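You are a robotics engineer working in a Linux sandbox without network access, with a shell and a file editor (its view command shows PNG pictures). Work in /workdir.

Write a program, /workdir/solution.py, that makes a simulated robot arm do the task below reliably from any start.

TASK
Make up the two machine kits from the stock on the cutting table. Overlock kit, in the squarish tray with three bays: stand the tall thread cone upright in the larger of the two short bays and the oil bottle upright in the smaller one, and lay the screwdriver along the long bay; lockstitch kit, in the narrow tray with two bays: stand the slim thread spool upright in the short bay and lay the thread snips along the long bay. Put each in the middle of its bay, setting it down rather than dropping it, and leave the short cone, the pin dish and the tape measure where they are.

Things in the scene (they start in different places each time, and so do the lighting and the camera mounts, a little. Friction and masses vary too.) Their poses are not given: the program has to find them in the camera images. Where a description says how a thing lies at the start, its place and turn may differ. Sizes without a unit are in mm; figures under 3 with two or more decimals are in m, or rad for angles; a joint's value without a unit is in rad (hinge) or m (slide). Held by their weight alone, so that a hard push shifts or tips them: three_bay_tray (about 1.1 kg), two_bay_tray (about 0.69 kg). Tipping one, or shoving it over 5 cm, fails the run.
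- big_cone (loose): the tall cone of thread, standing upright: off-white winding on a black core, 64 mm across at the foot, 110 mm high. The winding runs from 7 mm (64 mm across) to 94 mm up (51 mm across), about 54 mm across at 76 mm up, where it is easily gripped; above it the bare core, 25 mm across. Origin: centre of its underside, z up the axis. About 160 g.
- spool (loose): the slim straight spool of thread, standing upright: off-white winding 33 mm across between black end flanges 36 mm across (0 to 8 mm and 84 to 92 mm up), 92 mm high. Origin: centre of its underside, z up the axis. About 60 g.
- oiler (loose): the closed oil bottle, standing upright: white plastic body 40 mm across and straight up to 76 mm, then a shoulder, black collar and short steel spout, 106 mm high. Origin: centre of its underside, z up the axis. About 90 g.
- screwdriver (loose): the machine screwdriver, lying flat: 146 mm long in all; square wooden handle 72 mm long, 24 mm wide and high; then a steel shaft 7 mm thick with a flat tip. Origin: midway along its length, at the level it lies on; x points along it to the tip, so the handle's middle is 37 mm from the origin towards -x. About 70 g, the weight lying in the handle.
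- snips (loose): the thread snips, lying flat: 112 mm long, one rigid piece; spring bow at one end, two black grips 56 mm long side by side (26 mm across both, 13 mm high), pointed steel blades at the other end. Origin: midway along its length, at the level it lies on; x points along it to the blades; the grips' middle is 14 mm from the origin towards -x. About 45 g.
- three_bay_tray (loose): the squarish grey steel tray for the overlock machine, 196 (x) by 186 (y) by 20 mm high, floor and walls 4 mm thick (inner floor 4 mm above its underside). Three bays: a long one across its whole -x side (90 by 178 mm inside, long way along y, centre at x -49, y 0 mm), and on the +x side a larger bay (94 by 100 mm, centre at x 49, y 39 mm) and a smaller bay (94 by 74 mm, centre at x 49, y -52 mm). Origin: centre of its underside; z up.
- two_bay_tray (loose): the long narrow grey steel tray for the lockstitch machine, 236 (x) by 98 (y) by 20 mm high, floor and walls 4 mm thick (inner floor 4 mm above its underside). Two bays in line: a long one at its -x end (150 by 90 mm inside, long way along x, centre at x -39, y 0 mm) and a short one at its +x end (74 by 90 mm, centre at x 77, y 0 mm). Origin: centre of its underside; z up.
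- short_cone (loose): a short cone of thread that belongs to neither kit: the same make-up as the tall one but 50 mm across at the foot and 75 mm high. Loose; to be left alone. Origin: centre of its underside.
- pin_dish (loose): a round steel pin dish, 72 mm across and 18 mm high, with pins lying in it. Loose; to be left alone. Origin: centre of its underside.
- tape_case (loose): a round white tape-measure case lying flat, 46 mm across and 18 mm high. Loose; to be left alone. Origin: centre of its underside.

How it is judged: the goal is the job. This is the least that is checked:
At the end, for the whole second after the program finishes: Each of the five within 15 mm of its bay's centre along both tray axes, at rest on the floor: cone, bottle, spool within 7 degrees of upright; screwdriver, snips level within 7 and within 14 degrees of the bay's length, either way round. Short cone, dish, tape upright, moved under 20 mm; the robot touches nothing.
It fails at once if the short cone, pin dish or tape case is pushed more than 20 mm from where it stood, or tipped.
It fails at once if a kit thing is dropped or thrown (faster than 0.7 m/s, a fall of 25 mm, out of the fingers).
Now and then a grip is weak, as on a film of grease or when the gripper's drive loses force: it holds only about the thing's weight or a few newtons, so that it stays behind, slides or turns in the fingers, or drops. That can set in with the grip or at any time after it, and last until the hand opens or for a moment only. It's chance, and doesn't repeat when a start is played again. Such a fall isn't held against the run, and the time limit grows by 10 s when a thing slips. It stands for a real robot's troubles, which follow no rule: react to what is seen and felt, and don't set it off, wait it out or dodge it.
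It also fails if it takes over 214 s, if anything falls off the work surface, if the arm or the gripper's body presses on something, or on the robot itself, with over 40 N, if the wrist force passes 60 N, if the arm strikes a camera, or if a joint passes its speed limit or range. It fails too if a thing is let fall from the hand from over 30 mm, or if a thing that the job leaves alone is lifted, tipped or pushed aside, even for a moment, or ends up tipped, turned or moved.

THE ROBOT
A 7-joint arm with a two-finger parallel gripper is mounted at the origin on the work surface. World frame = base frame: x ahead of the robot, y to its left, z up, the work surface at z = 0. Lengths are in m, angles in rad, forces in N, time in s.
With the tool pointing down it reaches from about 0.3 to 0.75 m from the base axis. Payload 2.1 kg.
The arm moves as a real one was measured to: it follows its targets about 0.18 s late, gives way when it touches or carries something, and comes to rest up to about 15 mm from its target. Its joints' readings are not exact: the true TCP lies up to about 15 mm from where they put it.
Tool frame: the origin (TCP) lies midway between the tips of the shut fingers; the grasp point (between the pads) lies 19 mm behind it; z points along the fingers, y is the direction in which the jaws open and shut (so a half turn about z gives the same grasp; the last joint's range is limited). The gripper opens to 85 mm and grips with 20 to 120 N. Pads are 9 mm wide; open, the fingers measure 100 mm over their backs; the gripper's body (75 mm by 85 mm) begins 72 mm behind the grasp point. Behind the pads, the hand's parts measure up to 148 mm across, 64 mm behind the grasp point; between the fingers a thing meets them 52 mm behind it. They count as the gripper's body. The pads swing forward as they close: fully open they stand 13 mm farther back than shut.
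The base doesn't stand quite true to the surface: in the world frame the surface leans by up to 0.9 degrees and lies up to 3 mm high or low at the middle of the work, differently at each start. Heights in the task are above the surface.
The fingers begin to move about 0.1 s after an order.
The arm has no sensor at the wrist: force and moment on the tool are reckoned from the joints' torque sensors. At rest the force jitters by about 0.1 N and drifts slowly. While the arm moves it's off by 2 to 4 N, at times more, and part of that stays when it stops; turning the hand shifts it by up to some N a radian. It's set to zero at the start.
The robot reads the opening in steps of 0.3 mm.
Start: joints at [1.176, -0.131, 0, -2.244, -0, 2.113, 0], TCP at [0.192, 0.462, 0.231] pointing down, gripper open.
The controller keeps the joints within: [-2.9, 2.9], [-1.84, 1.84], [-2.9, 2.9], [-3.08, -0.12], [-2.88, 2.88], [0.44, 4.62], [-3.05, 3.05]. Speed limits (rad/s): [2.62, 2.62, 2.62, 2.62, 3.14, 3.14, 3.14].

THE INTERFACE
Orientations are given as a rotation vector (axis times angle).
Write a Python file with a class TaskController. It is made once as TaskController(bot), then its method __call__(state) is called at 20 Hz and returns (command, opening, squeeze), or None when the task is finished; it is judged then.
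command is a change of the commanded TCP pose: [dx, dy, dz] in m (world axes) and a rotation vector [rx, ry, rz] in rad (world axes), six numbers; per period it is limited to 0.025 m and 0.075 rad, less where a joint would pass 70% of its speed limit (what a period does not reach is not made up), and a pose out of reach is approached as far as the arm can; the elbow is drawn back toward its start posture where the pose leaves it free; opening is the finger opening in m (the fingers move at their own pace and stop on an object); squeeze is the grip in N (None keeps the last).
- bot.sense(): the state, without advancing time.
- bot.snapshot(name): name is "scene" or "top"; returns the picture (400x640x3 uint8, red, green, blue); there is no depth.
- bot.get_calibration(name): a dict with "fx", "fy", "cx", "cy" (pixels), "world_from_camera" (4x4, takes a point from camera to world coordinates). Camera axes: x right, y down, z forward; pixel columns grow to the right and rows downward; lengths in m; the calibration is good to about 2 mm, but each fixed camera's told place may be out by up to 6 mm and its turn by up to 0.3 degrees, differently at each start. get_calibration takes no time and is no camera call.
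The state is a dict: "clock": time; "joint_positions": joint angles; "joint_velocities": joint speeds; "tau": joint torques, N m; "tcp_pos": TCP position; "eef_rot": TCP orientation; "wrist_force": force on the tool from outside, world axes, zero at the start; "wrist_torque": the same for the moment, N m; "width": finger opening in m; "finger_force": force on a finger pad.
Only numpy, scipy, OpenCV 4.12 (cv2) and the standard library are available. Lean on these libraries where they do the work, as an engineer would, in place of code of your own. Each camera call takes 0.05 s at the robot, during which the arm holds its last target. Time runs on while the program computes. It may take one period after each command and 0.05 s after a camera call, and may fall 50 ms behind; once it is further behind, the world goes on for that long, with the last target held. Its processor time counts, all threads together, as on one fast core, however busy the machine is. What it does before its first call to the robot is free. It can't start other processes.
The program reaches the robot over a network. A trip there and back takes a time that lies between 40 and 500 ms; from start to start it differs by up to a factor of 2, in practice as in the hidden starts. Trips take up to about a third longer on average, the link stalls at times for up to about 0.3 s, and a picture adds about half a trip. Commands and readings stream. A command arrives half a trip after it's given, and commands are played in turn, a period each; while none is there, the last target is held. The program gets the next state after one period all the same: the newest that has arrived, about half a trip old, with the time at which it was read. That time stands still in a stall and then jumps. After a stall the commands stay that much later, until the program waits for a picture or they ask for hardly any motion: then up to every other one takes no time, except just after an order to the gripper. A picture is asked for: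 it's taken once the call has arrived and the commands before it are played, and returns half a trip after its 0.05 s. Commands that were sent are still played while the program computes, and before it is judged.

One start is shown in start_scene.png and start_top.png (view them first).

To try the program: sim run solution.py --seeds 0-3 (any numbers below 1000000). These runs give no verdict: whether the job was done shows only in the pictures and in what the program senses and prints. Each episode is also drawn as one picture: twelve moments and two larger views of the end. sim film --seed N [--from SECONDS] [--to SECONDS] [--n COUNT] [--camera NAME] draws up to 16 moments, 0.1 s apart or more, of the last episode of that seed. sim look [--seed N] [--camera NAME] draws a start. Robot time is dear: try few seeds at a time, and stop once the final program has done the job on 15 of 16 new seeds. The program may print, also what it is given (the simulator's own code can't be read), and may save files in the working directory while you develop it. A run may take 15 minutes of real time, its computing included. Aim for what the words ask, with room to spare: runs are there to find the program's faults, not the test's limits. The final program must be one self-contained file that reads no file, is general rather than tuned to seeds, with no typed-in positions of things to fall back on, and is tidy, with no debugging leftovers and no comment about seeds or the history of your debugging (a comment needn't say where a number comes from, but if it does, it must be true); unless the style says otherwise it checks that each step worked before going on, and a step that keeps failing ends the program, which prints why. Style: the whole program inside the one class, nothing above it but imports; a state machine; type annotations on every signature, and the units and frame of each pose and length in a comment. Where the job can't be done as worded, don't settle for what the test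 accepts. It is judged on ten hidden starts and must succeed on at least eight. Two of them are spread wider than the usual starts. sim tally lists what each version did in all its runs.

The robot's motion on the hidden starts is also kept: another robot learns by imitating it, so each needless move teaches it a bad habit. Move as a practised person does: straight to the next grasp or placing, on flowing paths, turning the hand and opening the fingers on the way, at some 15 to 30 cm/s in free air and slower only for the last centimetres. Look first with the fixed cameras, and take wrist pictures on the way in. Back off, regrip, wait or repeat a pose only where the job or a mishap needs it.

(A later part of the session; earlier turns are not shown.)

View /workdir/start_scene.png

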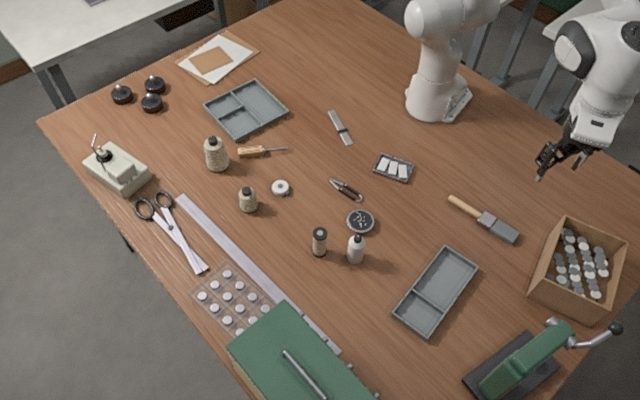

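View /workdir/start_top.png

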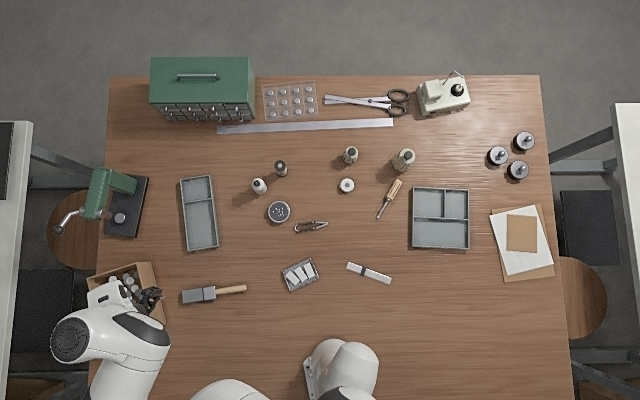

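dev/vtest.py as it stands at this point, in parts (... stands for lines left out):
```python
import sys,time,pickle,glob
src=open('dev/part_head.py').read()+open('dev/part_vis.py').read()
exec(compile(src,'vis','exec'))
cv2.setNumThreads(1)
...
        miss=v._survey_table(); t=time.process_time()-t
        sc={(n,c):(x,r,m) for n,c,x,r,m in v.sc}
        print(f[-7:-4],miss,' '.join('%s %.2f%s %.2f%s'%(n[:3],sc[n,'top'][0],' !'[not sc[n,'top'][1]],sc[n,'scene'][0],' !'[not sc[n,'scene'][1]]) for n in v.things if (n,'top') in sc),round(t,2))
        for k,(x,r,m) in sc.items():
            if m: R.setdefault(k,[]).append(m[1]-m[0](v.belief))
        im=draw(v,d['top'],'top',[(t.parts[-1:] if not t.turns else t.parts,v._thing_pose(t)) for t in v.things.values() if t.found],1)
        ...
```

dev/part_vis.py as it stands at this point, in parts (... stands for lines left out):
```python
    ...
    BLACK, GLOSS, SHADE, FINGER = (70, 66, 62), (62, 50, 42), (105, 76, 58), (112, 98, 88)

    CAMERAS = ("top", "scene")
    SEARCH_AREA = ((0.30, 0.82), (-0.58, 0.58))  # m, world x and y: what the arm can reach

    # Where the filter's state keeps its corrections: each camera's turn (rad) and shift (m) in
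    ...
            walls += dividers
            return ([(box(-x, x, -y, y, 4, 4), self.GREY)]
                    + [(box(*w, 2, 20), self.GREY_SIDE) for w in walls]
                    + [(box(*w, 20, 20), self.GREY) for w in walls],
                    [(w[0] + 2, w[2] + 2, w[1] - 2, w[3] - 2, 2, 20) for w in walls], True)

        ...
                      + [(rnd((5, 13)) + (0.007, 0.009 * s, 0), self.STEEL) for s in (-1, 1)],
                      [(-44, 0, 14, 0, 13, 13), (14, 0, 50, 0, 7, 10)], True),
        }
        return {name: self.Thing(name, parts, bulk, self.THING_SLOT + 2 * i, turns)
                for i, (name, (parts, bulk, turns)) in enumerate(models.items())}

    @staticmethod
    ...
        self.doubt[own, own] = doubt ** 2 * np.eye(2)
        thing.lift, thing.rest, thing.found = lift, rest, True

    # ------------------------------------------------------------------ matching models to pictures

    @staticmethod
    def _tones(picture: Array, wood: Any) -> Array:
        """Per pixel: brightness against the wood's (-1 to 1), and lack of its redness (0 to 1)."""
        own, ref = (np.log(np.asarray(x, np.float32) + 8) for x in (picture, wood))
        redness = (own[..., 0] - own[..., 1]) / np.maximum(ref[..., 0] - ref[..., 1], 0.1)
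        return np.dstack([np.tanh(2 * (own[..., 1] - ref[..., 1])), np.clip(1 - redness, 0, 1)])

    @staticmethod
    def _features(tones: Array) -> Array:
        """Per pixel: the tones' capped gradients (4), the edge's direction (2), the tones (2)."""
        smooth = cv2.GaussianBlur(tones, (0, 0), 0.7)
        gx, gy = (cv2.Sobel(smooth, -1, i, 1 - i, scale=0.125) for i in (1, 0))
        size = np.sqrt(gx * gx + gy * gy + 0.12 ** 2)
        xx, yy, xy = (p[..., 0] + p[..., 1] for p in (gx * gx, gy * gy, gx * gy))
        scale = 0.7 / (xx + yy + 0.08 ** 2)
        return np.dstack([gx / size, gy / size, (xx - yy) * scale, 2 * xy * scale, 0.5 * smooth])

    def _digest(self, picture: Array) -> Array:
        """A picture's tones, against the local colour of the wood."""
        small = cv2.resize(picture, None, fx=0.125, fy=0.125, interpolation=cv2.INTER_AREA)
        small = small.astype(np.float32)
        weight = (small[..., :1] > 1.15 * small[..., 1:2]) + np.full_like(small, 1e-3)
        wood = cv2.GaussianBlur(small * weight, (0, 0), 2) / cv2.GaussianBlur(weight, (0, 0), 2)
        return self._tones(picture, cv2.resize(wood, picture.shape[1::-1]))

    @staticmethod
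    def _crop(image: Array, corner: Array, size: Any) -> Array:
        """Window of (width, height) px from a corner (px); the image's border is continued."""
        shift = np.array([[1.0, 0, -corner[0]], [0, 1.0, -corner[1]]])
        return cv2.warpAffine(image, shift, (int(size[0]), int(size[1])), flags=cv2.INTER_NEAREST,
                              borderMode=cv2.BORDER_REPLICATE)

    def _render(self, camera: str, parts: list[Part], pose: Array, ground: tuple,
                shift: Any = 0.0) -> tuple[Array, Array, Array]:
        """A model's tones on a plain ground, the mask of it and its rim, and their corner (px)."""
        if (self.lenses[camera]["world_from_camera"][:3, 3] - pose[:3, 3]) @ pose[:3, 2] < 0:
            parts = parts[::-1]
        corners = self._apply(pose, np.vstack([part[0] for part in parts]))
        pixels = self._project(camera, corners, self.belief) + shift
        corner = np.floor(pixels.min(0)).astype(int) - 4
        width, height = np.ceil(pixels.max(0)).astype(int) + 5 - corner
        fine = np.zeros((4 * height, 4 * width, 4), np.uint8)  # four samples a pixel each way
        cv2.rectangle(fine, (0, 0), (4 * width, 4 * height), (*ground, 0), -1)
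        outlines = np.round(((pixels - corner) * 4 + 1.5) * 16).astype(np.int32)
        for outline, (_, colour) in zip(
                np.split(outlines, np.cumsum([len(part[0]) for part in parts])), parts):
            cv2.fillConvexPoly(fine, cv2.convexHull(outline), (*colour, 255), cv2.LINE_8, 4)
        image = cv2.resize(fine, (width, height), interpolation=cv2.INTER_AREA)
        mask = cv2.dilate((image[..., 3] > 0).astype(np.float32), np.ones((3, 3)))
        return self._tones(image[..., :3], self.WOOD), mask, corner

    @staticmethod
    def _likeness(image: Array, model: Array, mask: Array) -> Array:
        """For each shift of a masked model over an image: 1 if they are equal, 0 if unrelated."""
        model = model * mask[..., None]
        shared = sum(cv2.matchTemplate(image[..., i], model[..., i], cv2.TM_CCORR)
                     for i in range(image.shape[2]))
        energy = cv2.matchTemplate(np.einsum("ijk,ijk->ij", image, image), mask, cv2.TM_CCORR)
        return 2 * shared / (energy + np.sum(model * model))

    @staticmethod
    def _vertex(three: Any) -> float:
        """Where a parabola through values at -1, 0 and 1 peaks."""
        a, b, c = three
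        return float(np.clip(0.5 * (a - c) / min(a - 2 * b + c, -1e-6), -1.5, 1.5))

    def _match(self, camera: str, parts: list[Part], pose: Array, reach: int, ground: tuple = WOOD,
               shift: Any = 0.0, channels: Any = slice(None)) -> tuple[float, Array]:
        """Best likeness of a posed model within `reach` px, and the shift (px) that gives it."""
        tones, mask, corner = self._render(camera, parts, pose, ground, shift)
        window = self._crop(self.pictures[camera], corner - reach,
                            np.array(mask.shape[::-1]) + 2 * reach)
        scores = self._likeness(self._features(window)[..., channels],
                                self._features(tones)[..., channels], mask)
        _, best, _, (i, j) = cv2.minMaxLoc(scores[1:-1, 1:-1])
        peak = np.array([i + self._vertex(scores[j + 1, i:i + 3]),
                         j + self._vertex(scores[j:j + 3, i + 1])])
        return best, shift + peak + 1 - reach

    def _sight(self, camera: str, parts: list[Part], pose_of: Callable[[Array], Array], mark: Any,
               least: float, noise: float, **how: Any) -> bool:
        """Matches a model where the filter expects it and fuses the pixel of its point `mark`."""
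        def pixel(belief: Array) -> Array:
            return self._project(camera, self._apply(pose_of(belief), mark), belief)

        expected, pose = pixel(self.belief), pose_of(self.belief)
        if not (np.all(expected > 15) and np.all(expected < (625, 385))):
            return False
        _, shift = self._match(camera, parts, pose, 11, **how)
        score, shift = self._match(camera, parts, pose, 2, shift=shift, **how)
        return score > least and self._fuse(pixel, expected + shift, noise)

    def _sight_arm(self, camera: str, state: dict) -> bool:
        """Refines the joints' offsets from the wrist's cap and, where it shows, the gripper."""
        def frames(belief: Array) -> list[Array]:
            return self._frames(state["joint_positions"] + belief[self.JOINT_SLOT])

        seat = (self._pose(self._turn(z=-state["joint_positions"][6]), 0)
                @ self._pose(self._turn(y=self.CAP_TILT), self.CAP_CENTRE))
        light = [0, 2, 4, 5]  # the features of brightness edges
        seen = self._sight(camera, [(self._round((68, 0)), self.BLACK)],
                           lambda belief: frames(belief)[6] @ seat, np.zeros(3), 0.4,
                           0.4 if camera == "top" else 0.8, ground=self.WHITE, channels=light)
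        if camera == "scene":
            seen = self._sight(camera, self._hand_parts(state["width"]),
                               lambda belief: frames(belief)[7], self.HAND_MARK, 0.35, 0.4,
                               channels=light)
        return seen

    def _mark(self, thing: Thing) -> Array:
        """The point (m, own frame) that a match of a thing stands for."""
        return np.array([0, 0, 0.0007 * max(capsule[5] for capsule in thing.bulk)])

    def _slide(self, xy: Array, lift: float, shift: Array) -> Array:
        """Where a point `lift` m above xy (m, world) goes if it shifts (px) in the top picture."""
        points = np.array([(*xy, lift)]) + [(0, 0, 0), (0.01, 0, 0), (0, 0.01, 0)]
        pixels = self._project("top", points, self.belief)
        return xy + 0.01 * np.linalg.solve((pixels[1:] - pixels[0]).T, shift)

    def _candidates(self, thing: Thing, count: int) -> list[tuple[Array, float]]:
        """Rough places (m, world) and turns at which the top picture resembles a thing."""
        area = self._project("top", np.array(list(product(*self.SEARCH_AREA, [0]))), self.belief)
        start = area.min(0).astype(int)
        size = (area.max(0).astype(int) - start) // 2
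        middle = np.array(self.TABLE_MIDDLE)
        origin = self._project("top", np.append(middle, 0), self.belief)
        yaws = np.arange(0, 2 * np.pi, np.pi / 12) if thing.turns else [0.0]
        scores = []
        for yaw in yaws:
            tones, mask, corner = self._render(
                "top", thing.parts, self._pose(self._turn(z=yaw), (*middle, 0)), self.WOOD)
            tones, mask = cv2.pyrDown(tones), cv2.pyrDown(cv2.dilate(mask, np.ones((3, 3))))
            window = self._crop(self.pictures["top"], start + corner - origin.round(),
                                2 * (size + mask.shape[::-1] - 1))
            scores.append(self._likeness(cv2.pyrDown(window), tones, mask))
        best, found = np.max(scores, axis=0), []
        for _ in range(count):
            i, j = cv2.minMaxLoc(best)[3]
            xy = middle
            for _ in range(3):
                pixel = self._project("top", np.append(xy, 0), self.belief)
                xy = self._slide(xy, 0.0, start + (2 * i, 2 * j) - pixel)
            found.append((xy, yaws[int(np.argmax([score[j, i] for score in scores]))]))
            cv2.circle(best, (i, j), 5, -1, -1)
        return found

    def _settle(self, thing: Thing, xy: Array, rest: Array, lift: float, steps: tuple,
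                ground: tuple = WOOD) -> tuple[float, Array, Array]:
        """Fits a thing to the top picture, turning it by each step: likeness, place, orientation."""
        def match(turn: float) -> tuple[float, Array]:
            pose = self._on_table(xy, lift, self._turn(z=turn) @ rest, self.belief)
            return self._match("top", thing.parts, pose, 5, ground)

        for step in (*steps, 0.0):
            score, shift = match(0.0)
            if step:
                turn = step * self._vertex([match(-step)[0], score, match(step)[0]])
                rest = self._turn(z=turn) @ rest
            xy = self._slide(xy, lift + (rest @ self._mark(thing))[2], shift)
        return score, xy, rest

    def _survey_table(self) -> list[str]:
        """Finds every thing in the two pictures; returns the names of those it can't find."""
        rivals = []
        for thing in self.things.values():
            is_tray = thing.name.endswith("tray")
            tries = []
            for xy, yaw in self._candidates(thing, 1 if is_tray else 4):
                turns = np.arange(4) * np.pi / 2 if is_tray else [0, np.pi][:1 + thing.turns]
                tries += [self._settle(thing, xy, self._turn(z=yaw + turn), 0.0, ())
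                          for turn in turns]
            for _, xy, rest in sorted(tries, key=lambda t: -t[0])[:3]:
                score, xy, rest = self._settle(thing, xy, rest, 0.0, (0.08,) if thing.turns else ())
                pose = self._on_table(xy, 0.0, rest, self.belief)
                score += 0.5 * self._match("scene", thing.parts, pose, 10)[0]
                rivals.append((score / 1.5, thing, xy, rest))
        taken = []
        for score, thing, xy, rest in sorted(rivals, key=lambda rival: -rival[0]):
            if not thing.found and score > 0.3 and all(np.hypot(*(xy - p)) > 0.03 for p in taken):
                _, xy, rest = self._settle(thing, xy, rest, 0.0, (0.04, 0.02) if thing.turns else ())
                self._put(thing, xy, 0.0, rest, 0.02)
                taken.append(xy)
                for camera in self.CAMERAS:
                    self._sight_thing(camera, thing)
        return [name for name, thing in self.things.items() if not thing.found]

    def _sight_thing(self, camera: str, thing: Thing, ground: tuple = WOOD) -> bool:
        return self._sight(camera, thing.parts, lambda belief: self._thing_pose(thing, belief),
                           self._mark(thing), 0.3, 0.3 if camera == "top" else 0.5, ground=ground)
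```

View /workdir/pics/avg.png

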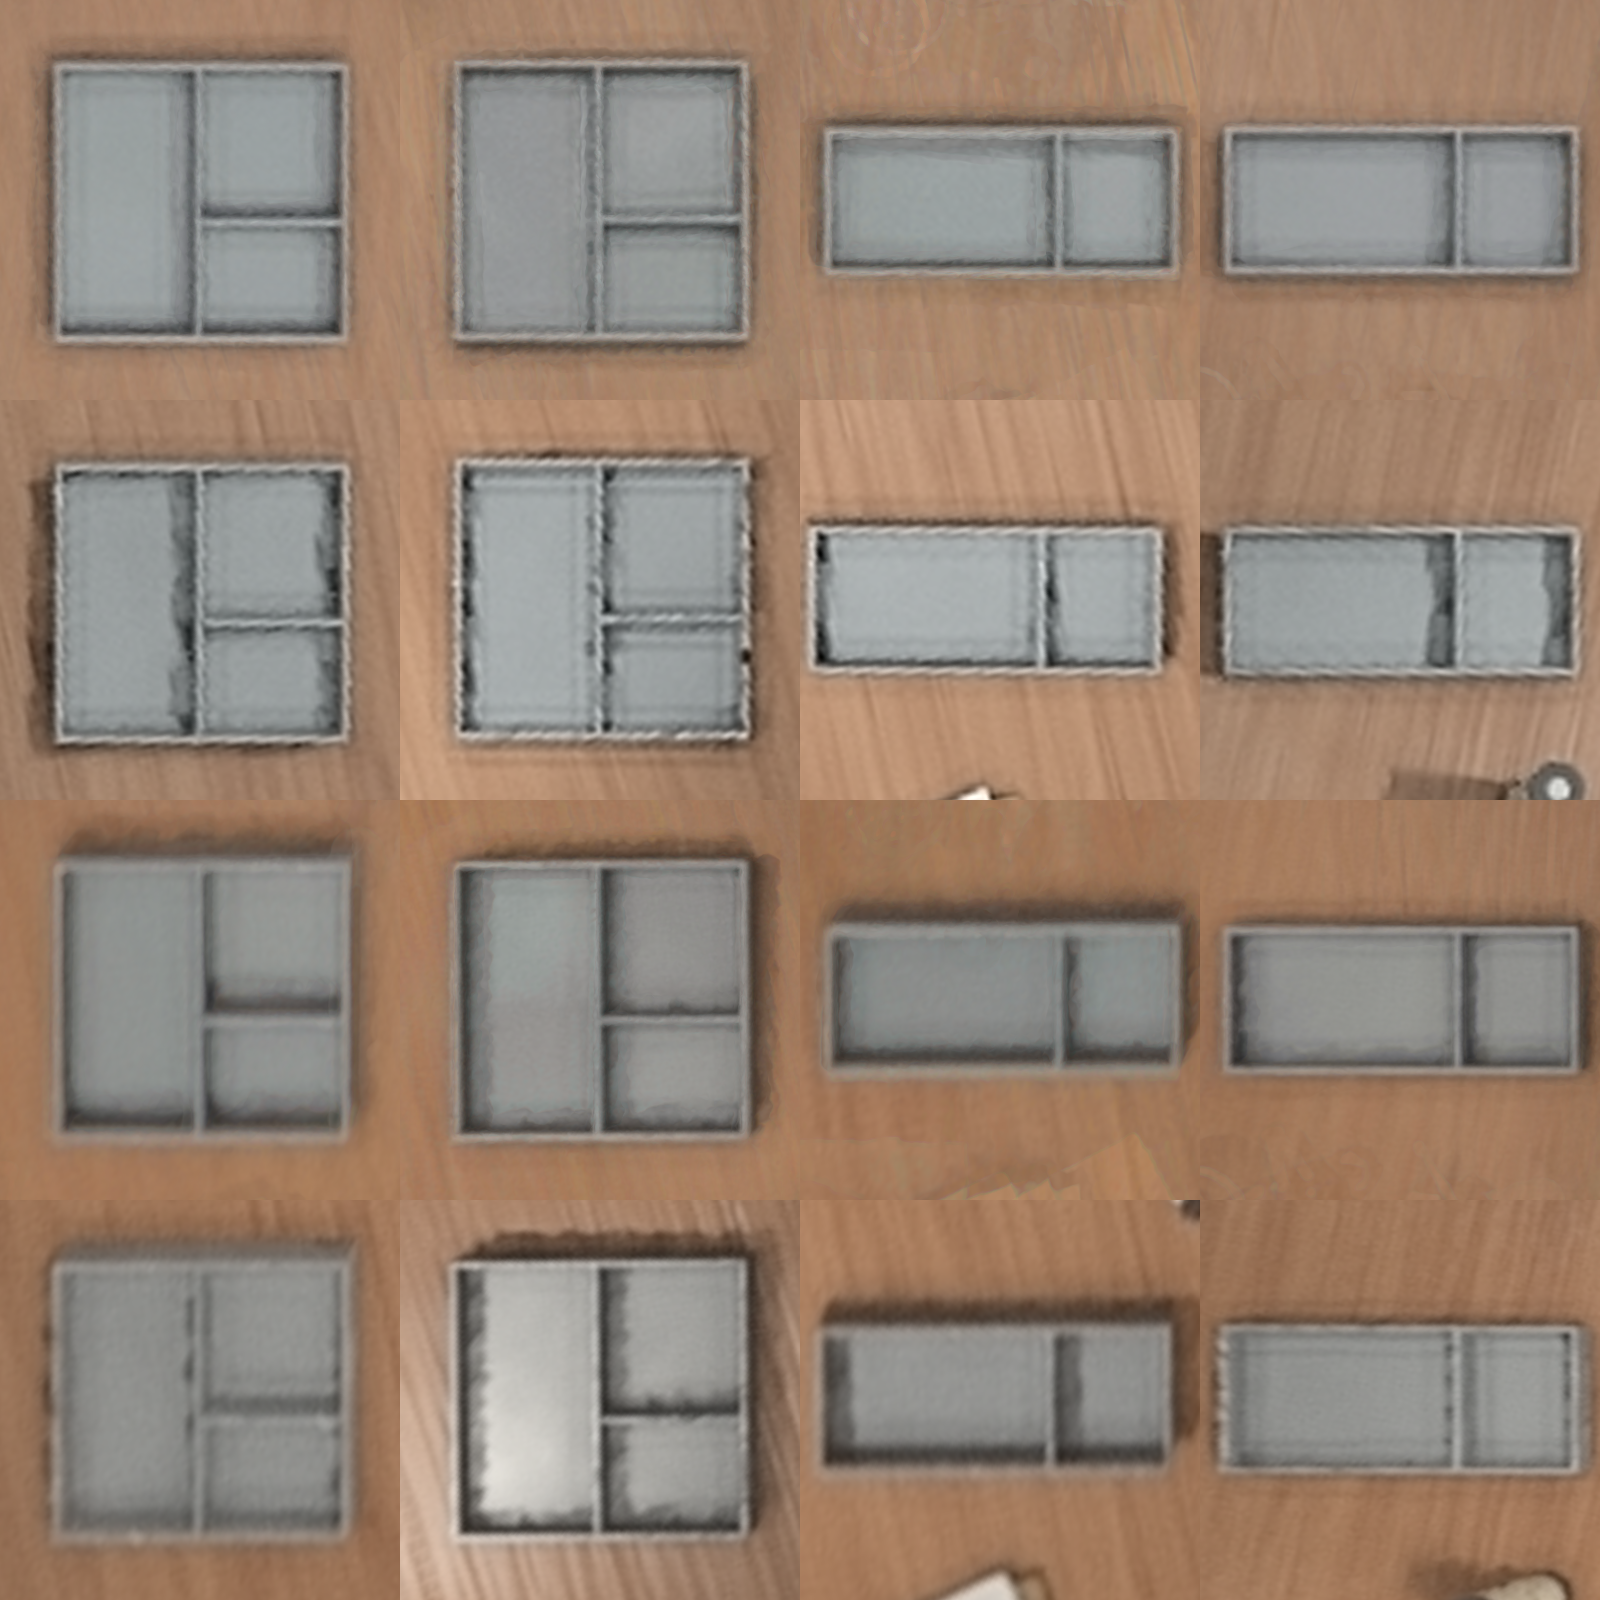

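```bash
cd /workdir; python3 - <<'E'
s=open('dev/part_vis.py').read()
i=s.index("    # ------------------------------------------------------------------ matching models")
s=s[:i]+'''    # ------------------------------------------------------------------ matching models to pictures

    @staticmethod
    def _tones(picture: Array, wood: Any) -> Array:
        """Per pixel, against the wood: brightness (-1 to 1), lack of red and yellowness (0 to 1)."""
        own, ref = (np.log(np.asarray(x, np.float32) + 8) for x in (picture, wood))
        red, yellow = ((own[..., i] - own[..., i + 1])
                       / np.maximum(ref[..., i] - ref[..., i + 1], 0.1) for i in (0, 1))
        return np.dstack([np.tanh(2 * (own[..., 1] - ref[..., 1])), np.clip(1 - red, 0, 1),
                          np.clip(2 * (np.minimum(yellow, 1.3) - red) - 0.2, 0, 1)])

    @staticmethod
    def _features(tones: Array, cue: str) -> Array:
        """What is compared per pixel: thin bright "rims", brightness "edges", or "all" there is."""
        smooth = cv2.GaussianBlur(tones, (0, 0), 0.7)
        if cue == "rims":
            ridge = np.maximum(-cv2.Laplacian(np.arctanh(0.9 * smooth[..., 0]), -1), 0)
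            return cv2.GaussianBlur(np.tanh(5 * ridge), (0, 0), 0.6)[..., None]
        sharp = smooth[..., :1 if cue == "edges" else 2]
        gx, gy = (np.atleast_3d(cv2.Sobel(sharp, -1, i, 1 - i, scale=0.125)) for i in (1, 0))
        size = np.sqrt(gx * gx + gy * gy + 0.12 ** 2)
        xx, yy, xy = (np.einsum("ijk,ijk->ij", a, b) for a, b in ((gx, gx), (gy, gy), (gx, gy)))
        scale = 0.7 / (xx + yy + 0.08 ** 2)
        edges = [gx / size, gy / size, (xx - yy) * scale, 2 * xy * scale]
        return np.dstack(edges if cue == "edges" else edges + [smooth * np.float32([0.5, 0.6, 0.8])])

    def _digest(self, picture: Array) -> Array:
        """A picture's tones, against the local colour of the wood."""
        small = cv2.resize(picture, None, fx=0.125, fy=0.125, interpolation=cv2.INTER_AREA)
        small = small.astype(np.float32)
        weight = (small[..., :1] > 1.15 * small[..., 1:2]) + np.full_like(small, 1e-3)
        wood = cv2.GaussianBlur(small * weight, (0, 0), 2) / cv2.GaussianBlur(weight, (0, 0), 2)
        return self._tones(picture, cv2.resize(wood, picture.shape[1::-1]))

    @staticmethod
    def _crop(image: Array, corner: Array, size: Any) -> Array:
        """Window of (width, height) px from a corner (px); the image's border is continued."""
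        shift = np.array([[1.0, 0, -corner[0]], [0, 1.0, -corner[1]]])
        return cv2.warpAffine(image, shift, (int(size[0]), int(size[1])), flags=cv2.INTER_NEAREST,
                              borderMode=cv2.BORDER_REPLICATE)

    def _render(self, camera: str, parts: list[Part], pose: Array, ground: tuple,
                shift: Any = 0.0) -> tuple[Array, Array, Array]:
        """A model's tones on a plain ground, the mask of it and its margin, and their corner (px)."""
        if (self.lenses[camera]["world_from_camera"][:3, 3] - pose[:3, 3]) @ pose[:3, 2] < 0:
            parts = parts[::-1]
        corners = self._apply(pose, np.vstack([part[0] for part in parts]))
        pixels = self._project(camera, corners, self.belief) + shift
        corner = np.floor(pixels.min(0)).astype(int) - 4
        width, height = np.ceil(pixels.max(0)).astype(int) + 5 - corner
        fine = np.zeros((4 * height, 4 * width, 4), np.uint8)  # four samples a pixel each way
        cv2.rectangle(fine, (0, 0), (4 * width, 4 * height), (*ground, 0), -1)
        outlines = np.round(((pixels - corner) * 4 + 1.5) * 16).astype(np.int32)
        for outline, (_, colour) in zip(
                np.split(outlines, np.cumsum([len(part[0]) for part in parts])), parts):
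            cv2.fillConvexPoly(fine, cv2.convexHull(outline), (*colour, 255), cv2.LINE_8, 4)
        image = cv2.resize(fine, (width, height), interpolation=cv2.INTER_AREA)
        mask = cv2.dilate((image[..., 3] > 0).astype(np.float32), np.ones((5, 5)))
        return self._tones(image[..., :3], self.WOOD), mask, corner

    @staticmethod
    def _likeness(image: Array, model: Array, mask: Array) -> Array:
        """For each shift of a masked model over an image: 1 if they are equal, 0 if unrelated."""
        model = model * mask[..., None]
        shared = sum(cv2.matchTemplate(image[..., i], model[..., i], cv2.TM_CCORR)
                     for i in range(image.shape[2]))
        energy = cv2.matchTemplate(np.einsum("ijk,ijk->ij", image, image), mask, cv2.TM_CCORR)
        return 2 * shared / (energy + np.sum(model * model))

    @staticmethod
    def _vertex(three: Any) -> float:
        """Where a parabola through values at -1, 0 and 1 peaks."""
        a, b, c = three
        return float(np.clip(0.5 * (a - c) / min(a - 2 * b + c, -1e-6), -1.5, 1.5))

    def _match(self, camera: str, parts: list[Part], pose: Array, cue: str, reach: int,
               ground: tuple = WOOD, shift: Any = 0.0) -> tuple[float, Array]:
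        """Best likeness of a posed model within `reach` px, and the shift (px) that gives it."""
        tones, mask, corner = self._render(camera, parts, pose, ground, shift)
        window = self._crop(self.pictures[camera], corner - reach,
                            np.array(mask.shape[::-1]) + 2 * reach)
        scores = self._likeness(self._features(window, cue), self._features(tones, cue), mask)
        _, best, _, (i, j) = cv2.minMaxLoc(scores[1:-1, 1:-1])
        peak = np.array([i + self._vertex(scores[j + 1, i:i + 3]),
                         j + self._vertex(scores[j:j + 3, i + 1])])
        return best, shift + peak + 1 - reach

    def _sight(self, camera: str, parts: list[Part], pose_of: Callable[[Array], Array], mark: Any,
               cue: str, noise: float, ground: tuple = WOOD) -> bool:
        """Matches a model where the filter expects it and fuses the pixel of its point `mark`."""
        def pixel(belief: Array) -> Array:
            return self._project(camera, self._apply(pose_of(belief), mark), belief)

        expected, pose = pixel(self.belief), pose_of(self.belief)
        if not (np.all(expected > 15) and np.all(expected < (625, 385))):
            return False
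        _, shift = self._match(camera, parts, pose, cue, 12, ground)
        score, shift = self._match(camera, parts, pose, cue, 2, ground, shift)
        return score > self.LEAST_LIKENESS and self._fuse(pixel, expected + shift, noise)

    def _sight_arm(self, camera: str, state: dict) -> bool:
        """Refines the joints' offsets from the wrist's cap and, where it shows, the gripper."""
        def frames(belief: Array) -> list[Array]:
            return self._frames(state["joint_positions"] + belief[self.JOINT_SLOT])

        seat = (self._pose(self._turn(z=-state["joint_positions"][6]), 0)
                @ self._pose(self._turn(y=self.CAP_TILT), self.CAP_CENTRE))
        seen = self._sight(camera, [(self._round((68, 0)), self.BLACK)],
                           lambda belief: frames(belief)[6] @ seat, np.zeros(3), "edges",
                           0.4 if camera == "top" else 0.8, self.WHITE)
        if camera == "scene":
            seen = self._sight(camera, self._hand_parts(state["width"]),
                               lambda belief: frames(belief)[7], self.HAND_MARK, "edges", 0.4)
        return seen

    def _sight_thing(self, camera: str, thing: Thing, ground: tuple = WOOD) -> bool:
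        return self._sight(camera, thing.parts, lambda belief: self._thing_pose(thing, belief),
                           self._mark(thing), thing.cue, 0.3 if camera == "top" else 0.5, ground)

    @staticmethod
    def _mark(thing: Thing) -> Array:
        """The point (m, own frame) that a match of a thing stands for."""
        return np.array([0, 0, 0.0007 * max(capsule[5] for capsule in thing.bulk)])

    def _slide(self, xy: Array, lift: float, shift: Array) -> Array:
        """Where a point `lift` m above xy (m, world) goes if it shifts (px) in the top picture."""
        points = np.array([(*xy, lift)]) + [(0, 0, 0), (0.01, 0, 0), (0, 0.01, 0)]
        pixels = self._project("top", points, self.belief)
        return xy + 0.01 * np.linalg.solve((pixels[1:] - pixels[0]).T, shift)

    def _candidates(self, thing: Thing, area: Any, rests: list[Array], lift: float, count: int,
                    ground: tuple = WOOD) -> list[tuple[Array, Array]]:
        """Rough places (m, world) and orientations at which the top picture resembles a thing."""
        def rough(tones: Array) -> Array:
            if len(rests) == 1:
                return self._features(tones, "all")
            return cv2.pyrDown(tones)[..., thing.cue == "rims":]

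        corners = self._project("top", np.array(list(product(*area, [lift]))), self.belief)
        start, middle = corners.min(0).astype(int), np.mean(area, axis=1)
        origin = self._project("top", np.append(middle, lift), self.belief).round()
        step = 1 if len(rests) == 1 else 2
        size, scores = (corners.max(0).astype(int) - start) // step, []
        for rest in rests:
            tones, mask, corner = self._render("top", thing.parts,
                                               self._pose(rest, (*middle, lift)), ground)
            mask = cv2.dilate(mask, np.ones((2 * step - 1,) * 2))[::step, ::step]
            window = self._crop(self.pictures["top"], start + corner - origin,
                                step * (size + mask.shape[::-1] - 1))
            scores.append(self._likeness(rough(window), rough(tones), mask))
        best, found = np.max(scores, axis=0), []
        for _ in range(count):
            i, j = cv2.minMaxLoc(best)[3]
            xy = middle
            for _ in range(3):
                pixel = self._project("top", np.append(xy, lift), self.belief)
                xy = self._slide(xy, lift, start + (step * i, step * j) - pixel)
            found.append((xy, rests[int(np.argmax([score[j, i] for score in scores]))]))
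            cv2.circle(best, (i, j), (24 if thing.cue == "rims" else 7), -1, -1)
        return found

    def _settle(self, thing: Thing, xy: Array, rest: Array, lift: float, steps: tuple,
                ground: tuple = WOOD) -> tuple[float, Array, Array]:
        """Fits a thing to the top picture, turning it by finer steps: likeness, place, turn."""
        def match(turn: float) -> tuple[float, Array]:
            pose = self._on_table(xy, lift, self._turn(z=turn) @ rest, self.belief)
            return self._match("top", thing.parts, pose, thing.cue, 6, ground)

        for step in (*steps, 0.0):
            score, shift = match(0.0)
            if step:
                turn = step * self._vertex([match(-step)[0], score, match(step)[0]])
                rest = self._turn(z=turn) @ rest
            xy = self._slide(xy, lift + (rest @ self._mark(thing))[2], shift)
        return score, xy, rest

    def _rate(self, thing: Thing, xy: Array, rest: Array, lift: float,
              ground: tuple = WOOD) -> tuple[float, Array, Array]:
        """As _settle without turning, but the likeness is that in both pictures."""
        score, xy, rest = self._settle(thing, xy, rest, lift, (), ground)
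        pose = self._on_table(xy, lift, rest, self.belief)
        other = self._match("scene", thing.parts, pose, thing.cue, 9, ground)[0]
        return 0.6 * score + 0.4 * other, xy, rest

    def _survey_table(self) -> list[str]:
        """Finds every thing in the two pictures; returns the names of those it can't find."""
        rivals = []
        for thing in self.things.values():
            is_tray = thing.cue == "rims"
            yaws = np.arange(12 if is_tray else 24) * np.pi / 12 if thing.turns else [0.0]
            for xy, rest in self._candidates(thing, self.SEARCH_AREA,
                                             [self._turn(z=yaw) for yaw in yaws], 0.0,
                                             2 if is_tray else 4):
                if thing.turns:
                    _, xy, rest = self._settle(thing, xy, rest, 0.0, (0.08, 0.03)[:1 + is_tray])
                for turn in np.arange(4) * np.pi / 2 if is_tray else [0.0]:
                    rivals.append((*self._rate(thing, xy, self._turn(z=turn) @ rest, 0.0), thing))
        self.rivals = rivals
        taken = []
        for score, xy, rest, thing in sorted(rivals, key=lambda rival: -rival[0]):
            if (not thing.found and score > self.LEAST_LIKENESS
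                    and all(np.hypot(*(xy - other)) > 0.03 for other in taken)):
                if thing.turns:
                    _, xy, rest = self._settle(thing, xy, rest, 0.0, (0.03, 0.015))
                self._put(thing, xy, 0.0, rest, 0.02)
                taken.append(xy)
                for camera in self.CAMERAS:
                    self._sight_thing(camera, thing)
        return [name for name, thing in self.things.items() if not thing.found]
'''
s=s.replace('''    SEARCH_AREA =''','''    LEAST_LIKENESS = 0.35
    SEARCH_AREA =''')
s=s.replace("(box(*w, 20, 20), self.GREY) for","(box(*w, 20, 20), (160, 160, 158)) for")
s=s.replace('''self.Thing(name, parts, bulk, self.THING_SLOT + 2 * i, turns)
''','''self.Thing(name, parts, bulk, self.THING_SLOT + 2 * i, turns,
                                 "rims" if name.endswith("tray") else "all")
''')
open('dev/part_vis.py','w').write(s)
s=open('dev/part_head.py').read()
s=s.replace("shows\n","shows\n        cue: str  # which features it is matched by\n")
open('dev/part_head.py','w').write(s)
s=open('dev/vtest.py').read()
s=s.replace("        for k,(x,r,m) in sc","""        print('       margin',' '.join('%s %.2f      '%(n[:3],-np.diff(sorted([r[0] for r in v.rivals if r[3].name==n],reverse=True)[:2])[0]) for n in v.things))
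        for k,(x,r,m) in sc""")
open('dev/vtest.py','w').write(s)
E
python3 dev/vtest.py
```

View /workdir/pics/all.png

```text
000 [] thr 0.76  0.81  two 0.88  0.82  big 0.85  0.80  sho 0.82  0.75  spo 0.82  0.76  oil 0.87  0.74  pin 0.81  0.81  tap 0.89  0.78  scr 0.69  0.59! sni 0.65  0.69  0.92
       margin thr 0.09       two 0.06       big 0.42       sho 0.13       spo 0.34       oil 0.10       pin 0.19       tap 0.20       scr 0.04       sni 0.38      
001 [] thr 0.70  0.86  two 0.90  0.84  big 0.86  0.77  sho 0.85  0.77  spo 0.84  0.79  oil 0.89  0.78  pin 0.79  0.83  tap 0.86  0.89  scr 0.77  0.70  sni 0.65  0.70  0.82
       margin thr 0.08       two 0.08       big 0.39       sho 0.05       spo 0.37       oil 0.15       pin 0.21       tap 0.25       scr 0.25       sni 0.30      
002 [] thr 0.75  0.88! two 0.85  0.80  big 0.83  0.81  sho 0.79  0.81  spo 0.79  0.81  oil 0.84  0.86  pin 0.79  0.82  tap 0.87  0.82  scr 0.68  0.54! sni 0.70  0.72  0.81
       margin thr 0.10       two 0.06       big 0.40       sho 0.10       spo 0.38       oil 0.17       pin 0.21       tap 0.18       scr 0.04       sni 0.23      
003 [] thr 0.81  0.78  two 0.83  0.81  big 0.84  0.84  sho 0.81  0.85  spo 0.76  0.85  oil 0.84  0.84  pin 0.79  0.59  tap 0.87  0.87  scr 0.73  0.57  sni 0.63  0.72  0.83
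       margin thr 0.09       two 0.06       big 0.40       sho 0.11       spo 0.37       oil 0.16       pin 0.12       tap 0.17       scr 0.18       sni 0.29      
004 [] thr 0.72  0.84  two 0.86  0.84  big 0.84  0.79  sho 0.82  0.68  spo 0.85  0.70  oil 0.85  0.63  pin 0.76  0.80  tap 0.88  0.89  scr 0.66  0.56! sni 0.61  0.71  0.82
       margin thr 0.10       two 0.06       big 0.28       sho 0.11       spo 0.37       oil 0.14       pin 0.17       tap 0.26       scr 0.10       sni 0.30      
005 [] thr 0.83  0.84  two 0.79  0.81! big 0.85  0.79  sho 0.86  0.72  spo 0.79  0.75  oil 0.84  0.82  pin 0.75  0.80  tap 0.87  0.89  scr 0.66  0.53! sni 0.71  0.73  0.84
       margin thr 0.09       two 0.06       big 0.41       sho 0.14       spo 0.34       oil 0.10       pin 0.19       tap 0.22       scr 0.01       sni 0.37      
006 [] thr 0.84  0.85  two 0.85  0.90  big 0.88  0.77  sho 0.72  0.77  spo 0.84  0.75  oil 0.92  0.78  pin 0.80  0.82  tap 0.88  0.87  scr 0.59  0.51  sni 0.65  0.68  0.84
       margin thr 0.12       two 0.06       big 0.48       sho 0.02       spo 0.42       oil 0.23       pin 0.32       tap 0.27       scr 0.01       sni 0.33      
007 [] thr 0.81  0.83  two 0.85  0.85  big 0.81  0.78  sho 0.78  0.83  spo 0.82  0.82  oil 0.77  0.88  pin 0.78  0.76  tap 0.85  0.80  scr 0.65  0.53! sni 0.67  0.72  0.83
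       margin thr 0.09       two 0.09       big 0.38       sho 0.11       spo 0.33       oil 0.18       pin 0.16       tap 0.16       scr 0.01       sni 0.41      
008 [] thr 0.80  0.83  two 0.82  0.86  big 0.86  0.64  sho 0.80  0.62  spo 0.83  0.62  oil 0.90  0.56  pin 0.80  0.72  tap 0.88  0.86  scr 0.64  0.50! sni 0.75  0.63  0.81
       margin thr 0.10       two 0.06       big 0.35       sho 0.02       spo 0.35       oil 0.10       pin 0.22       tap 0.21       scr 0.07       sni 0.39      
009 [] thr 0.85  0.87  two 0.76  0.82  big 0.85  0.76  sho 0.83  0.77  spo 0.86  0.77  oil 0.72  0.79  pin 0.79  0.80  tap 0.88  0.84  scr 0.69  0.55! sni 0.73  0.75  0.84
       margin thr 0.11       two 0.08       big 0.40       sho 0.15       spo 0.38       oil 0.08       pin 0.22       tap 0.25       scr 0.29       sni 0.42      
010 [] thr 0.75  0.80  two 0.81  0.83  big 0.85  0.78  sho 0.85  0.75  spo 0.83  0.80  oil 0.88  0.81  pin 0.79  0.77  tap 0.86  0.89  scr 0.54  0.47! sni 0.62  0.70  0.84
       margin thr 0.09       two 0.04       big 0.40       sho 0.11       spo 0.36       oil 0.14       pin 0.21       tap 0.25       scr 0.17       sni 0.31      
011 [] thr 0.74  0.85  two 0.81  0.84  big 0.85  0.64  sho 0.87  0.61  spo 0.83  0.65  oil 0.83  0.68  pin 0.79  0.80  tap 0.87  0.85  scr 0.67  0.57! sni 0.76  0.65  0.83
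       margin thr 0.08       two 0.06       big 0.35       sho 0.12       spo 0.32       oil 0.09       pin 0.21       tap 0.25       scr 0.10       sni 0.41      
012 [] thr 0.80  0.83  two 0.83  0.82  big 0.83  0.73  sho 0.82  0.55  spo 0.81  0.67  oil 0.83  0.81  pin 0.79  0.81  tap 0.87  0.90  scr 0.68  0.51! sni 0.69  0.73  0.82
       margin thr 0.09       two 0.05       big 0.38       sho 0.01       spo 0.37       oil 0.19       pin 0.31       tap 0.26       scr 0.01       sni 0.33      
013 [] thr 0.87  0.87  two 0.81  0.88  big 0.87  0.79  sho 0.85  0.78  spo 0.83  0.82  oil 0.77  0.78  pin 0.81  0.82  tap 0.88  0.86  scr 0.69  0.57! sni 0.67  0.73  0.82
       margin thr 0.10       two 0.05       big 0.40       sho 0.19       spo 0.34       oil 0.04       pin 0.27       tap 0.20       scr 0.01       sni 0.34      
014 [] thr 0.81  0.88  two 0.86  0.85  big 0.72  0.78  sho 0.80  0.75  spo 0.79  0.72  oil 0.80  0.80  pin 0.76  0.76  tap 0.86  0.88  scr 0.72  0.71  sni 0.66  0.74  0.83
       margin thr 0.11       two 0.10       big 0.30       sho 0.05       spo 0.35       oil 0.14       pin 0.18       tap 0.16       scr 0.15       sni 0.33      
015 [] thr 0.75  0.86  two 0.88  0.89  big 0.85  0.79  sho 0.79  0.78  spo 0.73  0.71  oil 0.82  0.65  pin 0.77  0.82  tap 0.85  0.81  scr 0.68  0.53! sni 0.69  0.71  0.84
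       margin thr 0.08       two 0.05       big 0.41       sho 0.13       spo 0.35       oil 0.11       pin 0.29       tap 0.19       scr 0.00       sni 0.29      
016 [] thr 0.84  0.87  two 0.80  0.84  big 0.69  0.69  sho 0.83  0.51  spo 0.78  0.43  oil 0.76  0.69  pin 0.79  0.81  tap 0.86  0.79  scr 0.68  0.47! sni 0.64  0.63  0.84
       margin thr 0.13       two 0.08       big 0.27       sho 0.06       spo 0.19       oil 0.11       pin 0.25       tap 0.16       scr 0.00       sni 0.31      
017 [] thr 0.86  0.83  two 0.85  0.84  big 0.87  0.82  sho 0.84  0.80  spo 0.79  0.80  oil 0.87  0.78  pin 0.77  0.82  tap 0.86  0.87  scr 0.63  0.50  sni 0.67  0.73  0.84
       margin thr 0.09       two 0.06       big 0.38       sho 0.09       spo 0.35       oil 0.12       pin 0.21       tap 0.21       scr 0.04       sni 0.31      
018 [] thr 0.79  0.84  two 0.83  0.86  big 0.84  0.80  sho 0.68  0.79  spo 0.83  0.77  oil 0.86  0.79  pin 0.80  0.66  tap 0.87  0.88  scr 0.79  0.67  sni 0.65  0.72  0.83
       margin thr 0.10       two 0.07       big 0.38       sho 0.01       spo 0.38       oil 0.23       pin 0.16       tap 0.22       scr 0.23       sni 0.24      
019 [] thr 0.79  0.84  two 0.84  0.86  big 0.80  0.60  sho 0.73  0.57  spo 0.80  0.60  oil 0.80  0.47  pin 0.73  0.81  tap 0.86  0.84  scr 0.66  0.46! sni 0.63  0.72  0.82
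       margin thr 0.10       two 0.06       big 0.24       sho 0.02       spo 0.28       oil 0.08       pin 0.22       tap 0.23       scr 0.02       sni 0.31      
020 [] thr 0.83  0.83  two 0.78  0.81  big 0.86  0.64  sho 0.80  0.68  spo 0.83  0.62  oil 0.89  0.54  pin 0.79  0.78  tap 0.88  0.76  scr 0.64  0.52! sni 0.71  0.64  0.81
       margin thr 0.10       two 0.09       big 0.30       sho 0.07       spo 0.31       oil 0.11       pin 0.23       tap 0.25       scr 0.01       sni 0.37      
021 [] thr 0.82  0.88  two 0.86  0.79  big 0.82  0.81  sho 0.73  0.81  spo 0.76  0.64  oil 0.79  0.80  pin 0.79  0.69  tap 0.85  0.86  scr 0.65  0.54! sni 0.65  0.65  0.82
       margin thr 0.11       two 0.05       big 0.42       sho 0.08       spo 0.23       oil 0.15       pin 0.17       tap 0.19       scr 0.10       sni 0.33      
022 [] thr 0.83  0.80  two 0.82  0.87  big 0.79  0.67  sho 0.81  0.83  spo 0.75  0.78  oil 0.84  0.89  pin 0.79  0.82  tap 0.86  0.86  scr 0.74  0.69  sni 0.72  0.71  0.83
       margin thr 0.10       two 0.09       big 0.31       sho 0.11       spo 0.32       oil 0.15       pin 0.19       tap 0.19       scr 0.23       sni 0.37      
023 [] thr 0.79  0.84  two 0.82  0.81  big 0.77  0.75  sho 0.80  0.77  spo 0.77  0.48  oil 0.76  0.65  pin 0.74  0.76  tap 0.86  0.89  scr 0.71  0.64  sni 0.61  0.69  0.83
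       margin thr 0.09       two 0.05       big 0.34       sho 0.14       spo 0.23       oil 0.06       pin 0.17       tap 0.23       scr 0.09       sni 0.25      
('two_bay_tray', 'top') [0.02 0.09] [0.18 0.09] 0.6453088440077295
('two_bay_tray', 'scene') [0.08 0.16] [1.02 0.39] 4.797271606624577
('tape_case', 'top') [0.07 0.13] [0.06 0.05] 0.249867503748618
('tape_case', 'scene') [-0.1   0.38] [0.12 0.15] 0.756449748375104
('big_cone', 'top') [-0.03 -0.05] [0.04 0.04] 0.15465850250873814
('big_cone', 'scene') [ 0.04 -0.16] [0.09 0.11] 0.39778902248121994
('oiler', 'top') [-0.08 -0.14] [0.06 0.07] 0.24774665625363923
('oiler', 'scene') [ 0.1  -0.39] [0.11 0.18] 0.6758551142294777
('short_cone', 'top') [-0.02 -0.08] [0.05 0.07] 0.23506202013045652
('short_cone', 'scene') [ 0.09 -0.16] [0.1  0.19] 0.5089993927311696
('spool', 'top') [ 0.02 -0.01] [0.06 0.06] 0.2335245830729491
('spool', 'scene') [0.04 0.02] [0.1  0.17] 0.45792853583225224
('pin_dish', 'top') [ 0. -0.] [0.05 0.04] 0.09276555656146002
('pin_dish', 'scene') [0.01 0.01] [0.09 0.15] 0.2831253175480981
('three_bay_tray', 'top') [0.05 0.08] [0.08 0.09] 0.25044876707985964
('three_bay_tray', 'scene') [-0.16  0.11] [0.57 0.69] 3.066593339237045
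('screwdriver', 'top') [0.02 0.04] [0.05 0.08] 0.3175997075031205
('screwdriver', 'scene') [-2.24  2.75] [2.79 3.53] 11.700303822755814
('snips', 'top') [-0.06 -0.06] [0.06 0.07] 0.20202098744664454
('snips', 'scene') [ 0.01 -0.23] [0.13 0.18] 0.5878578090515134
```

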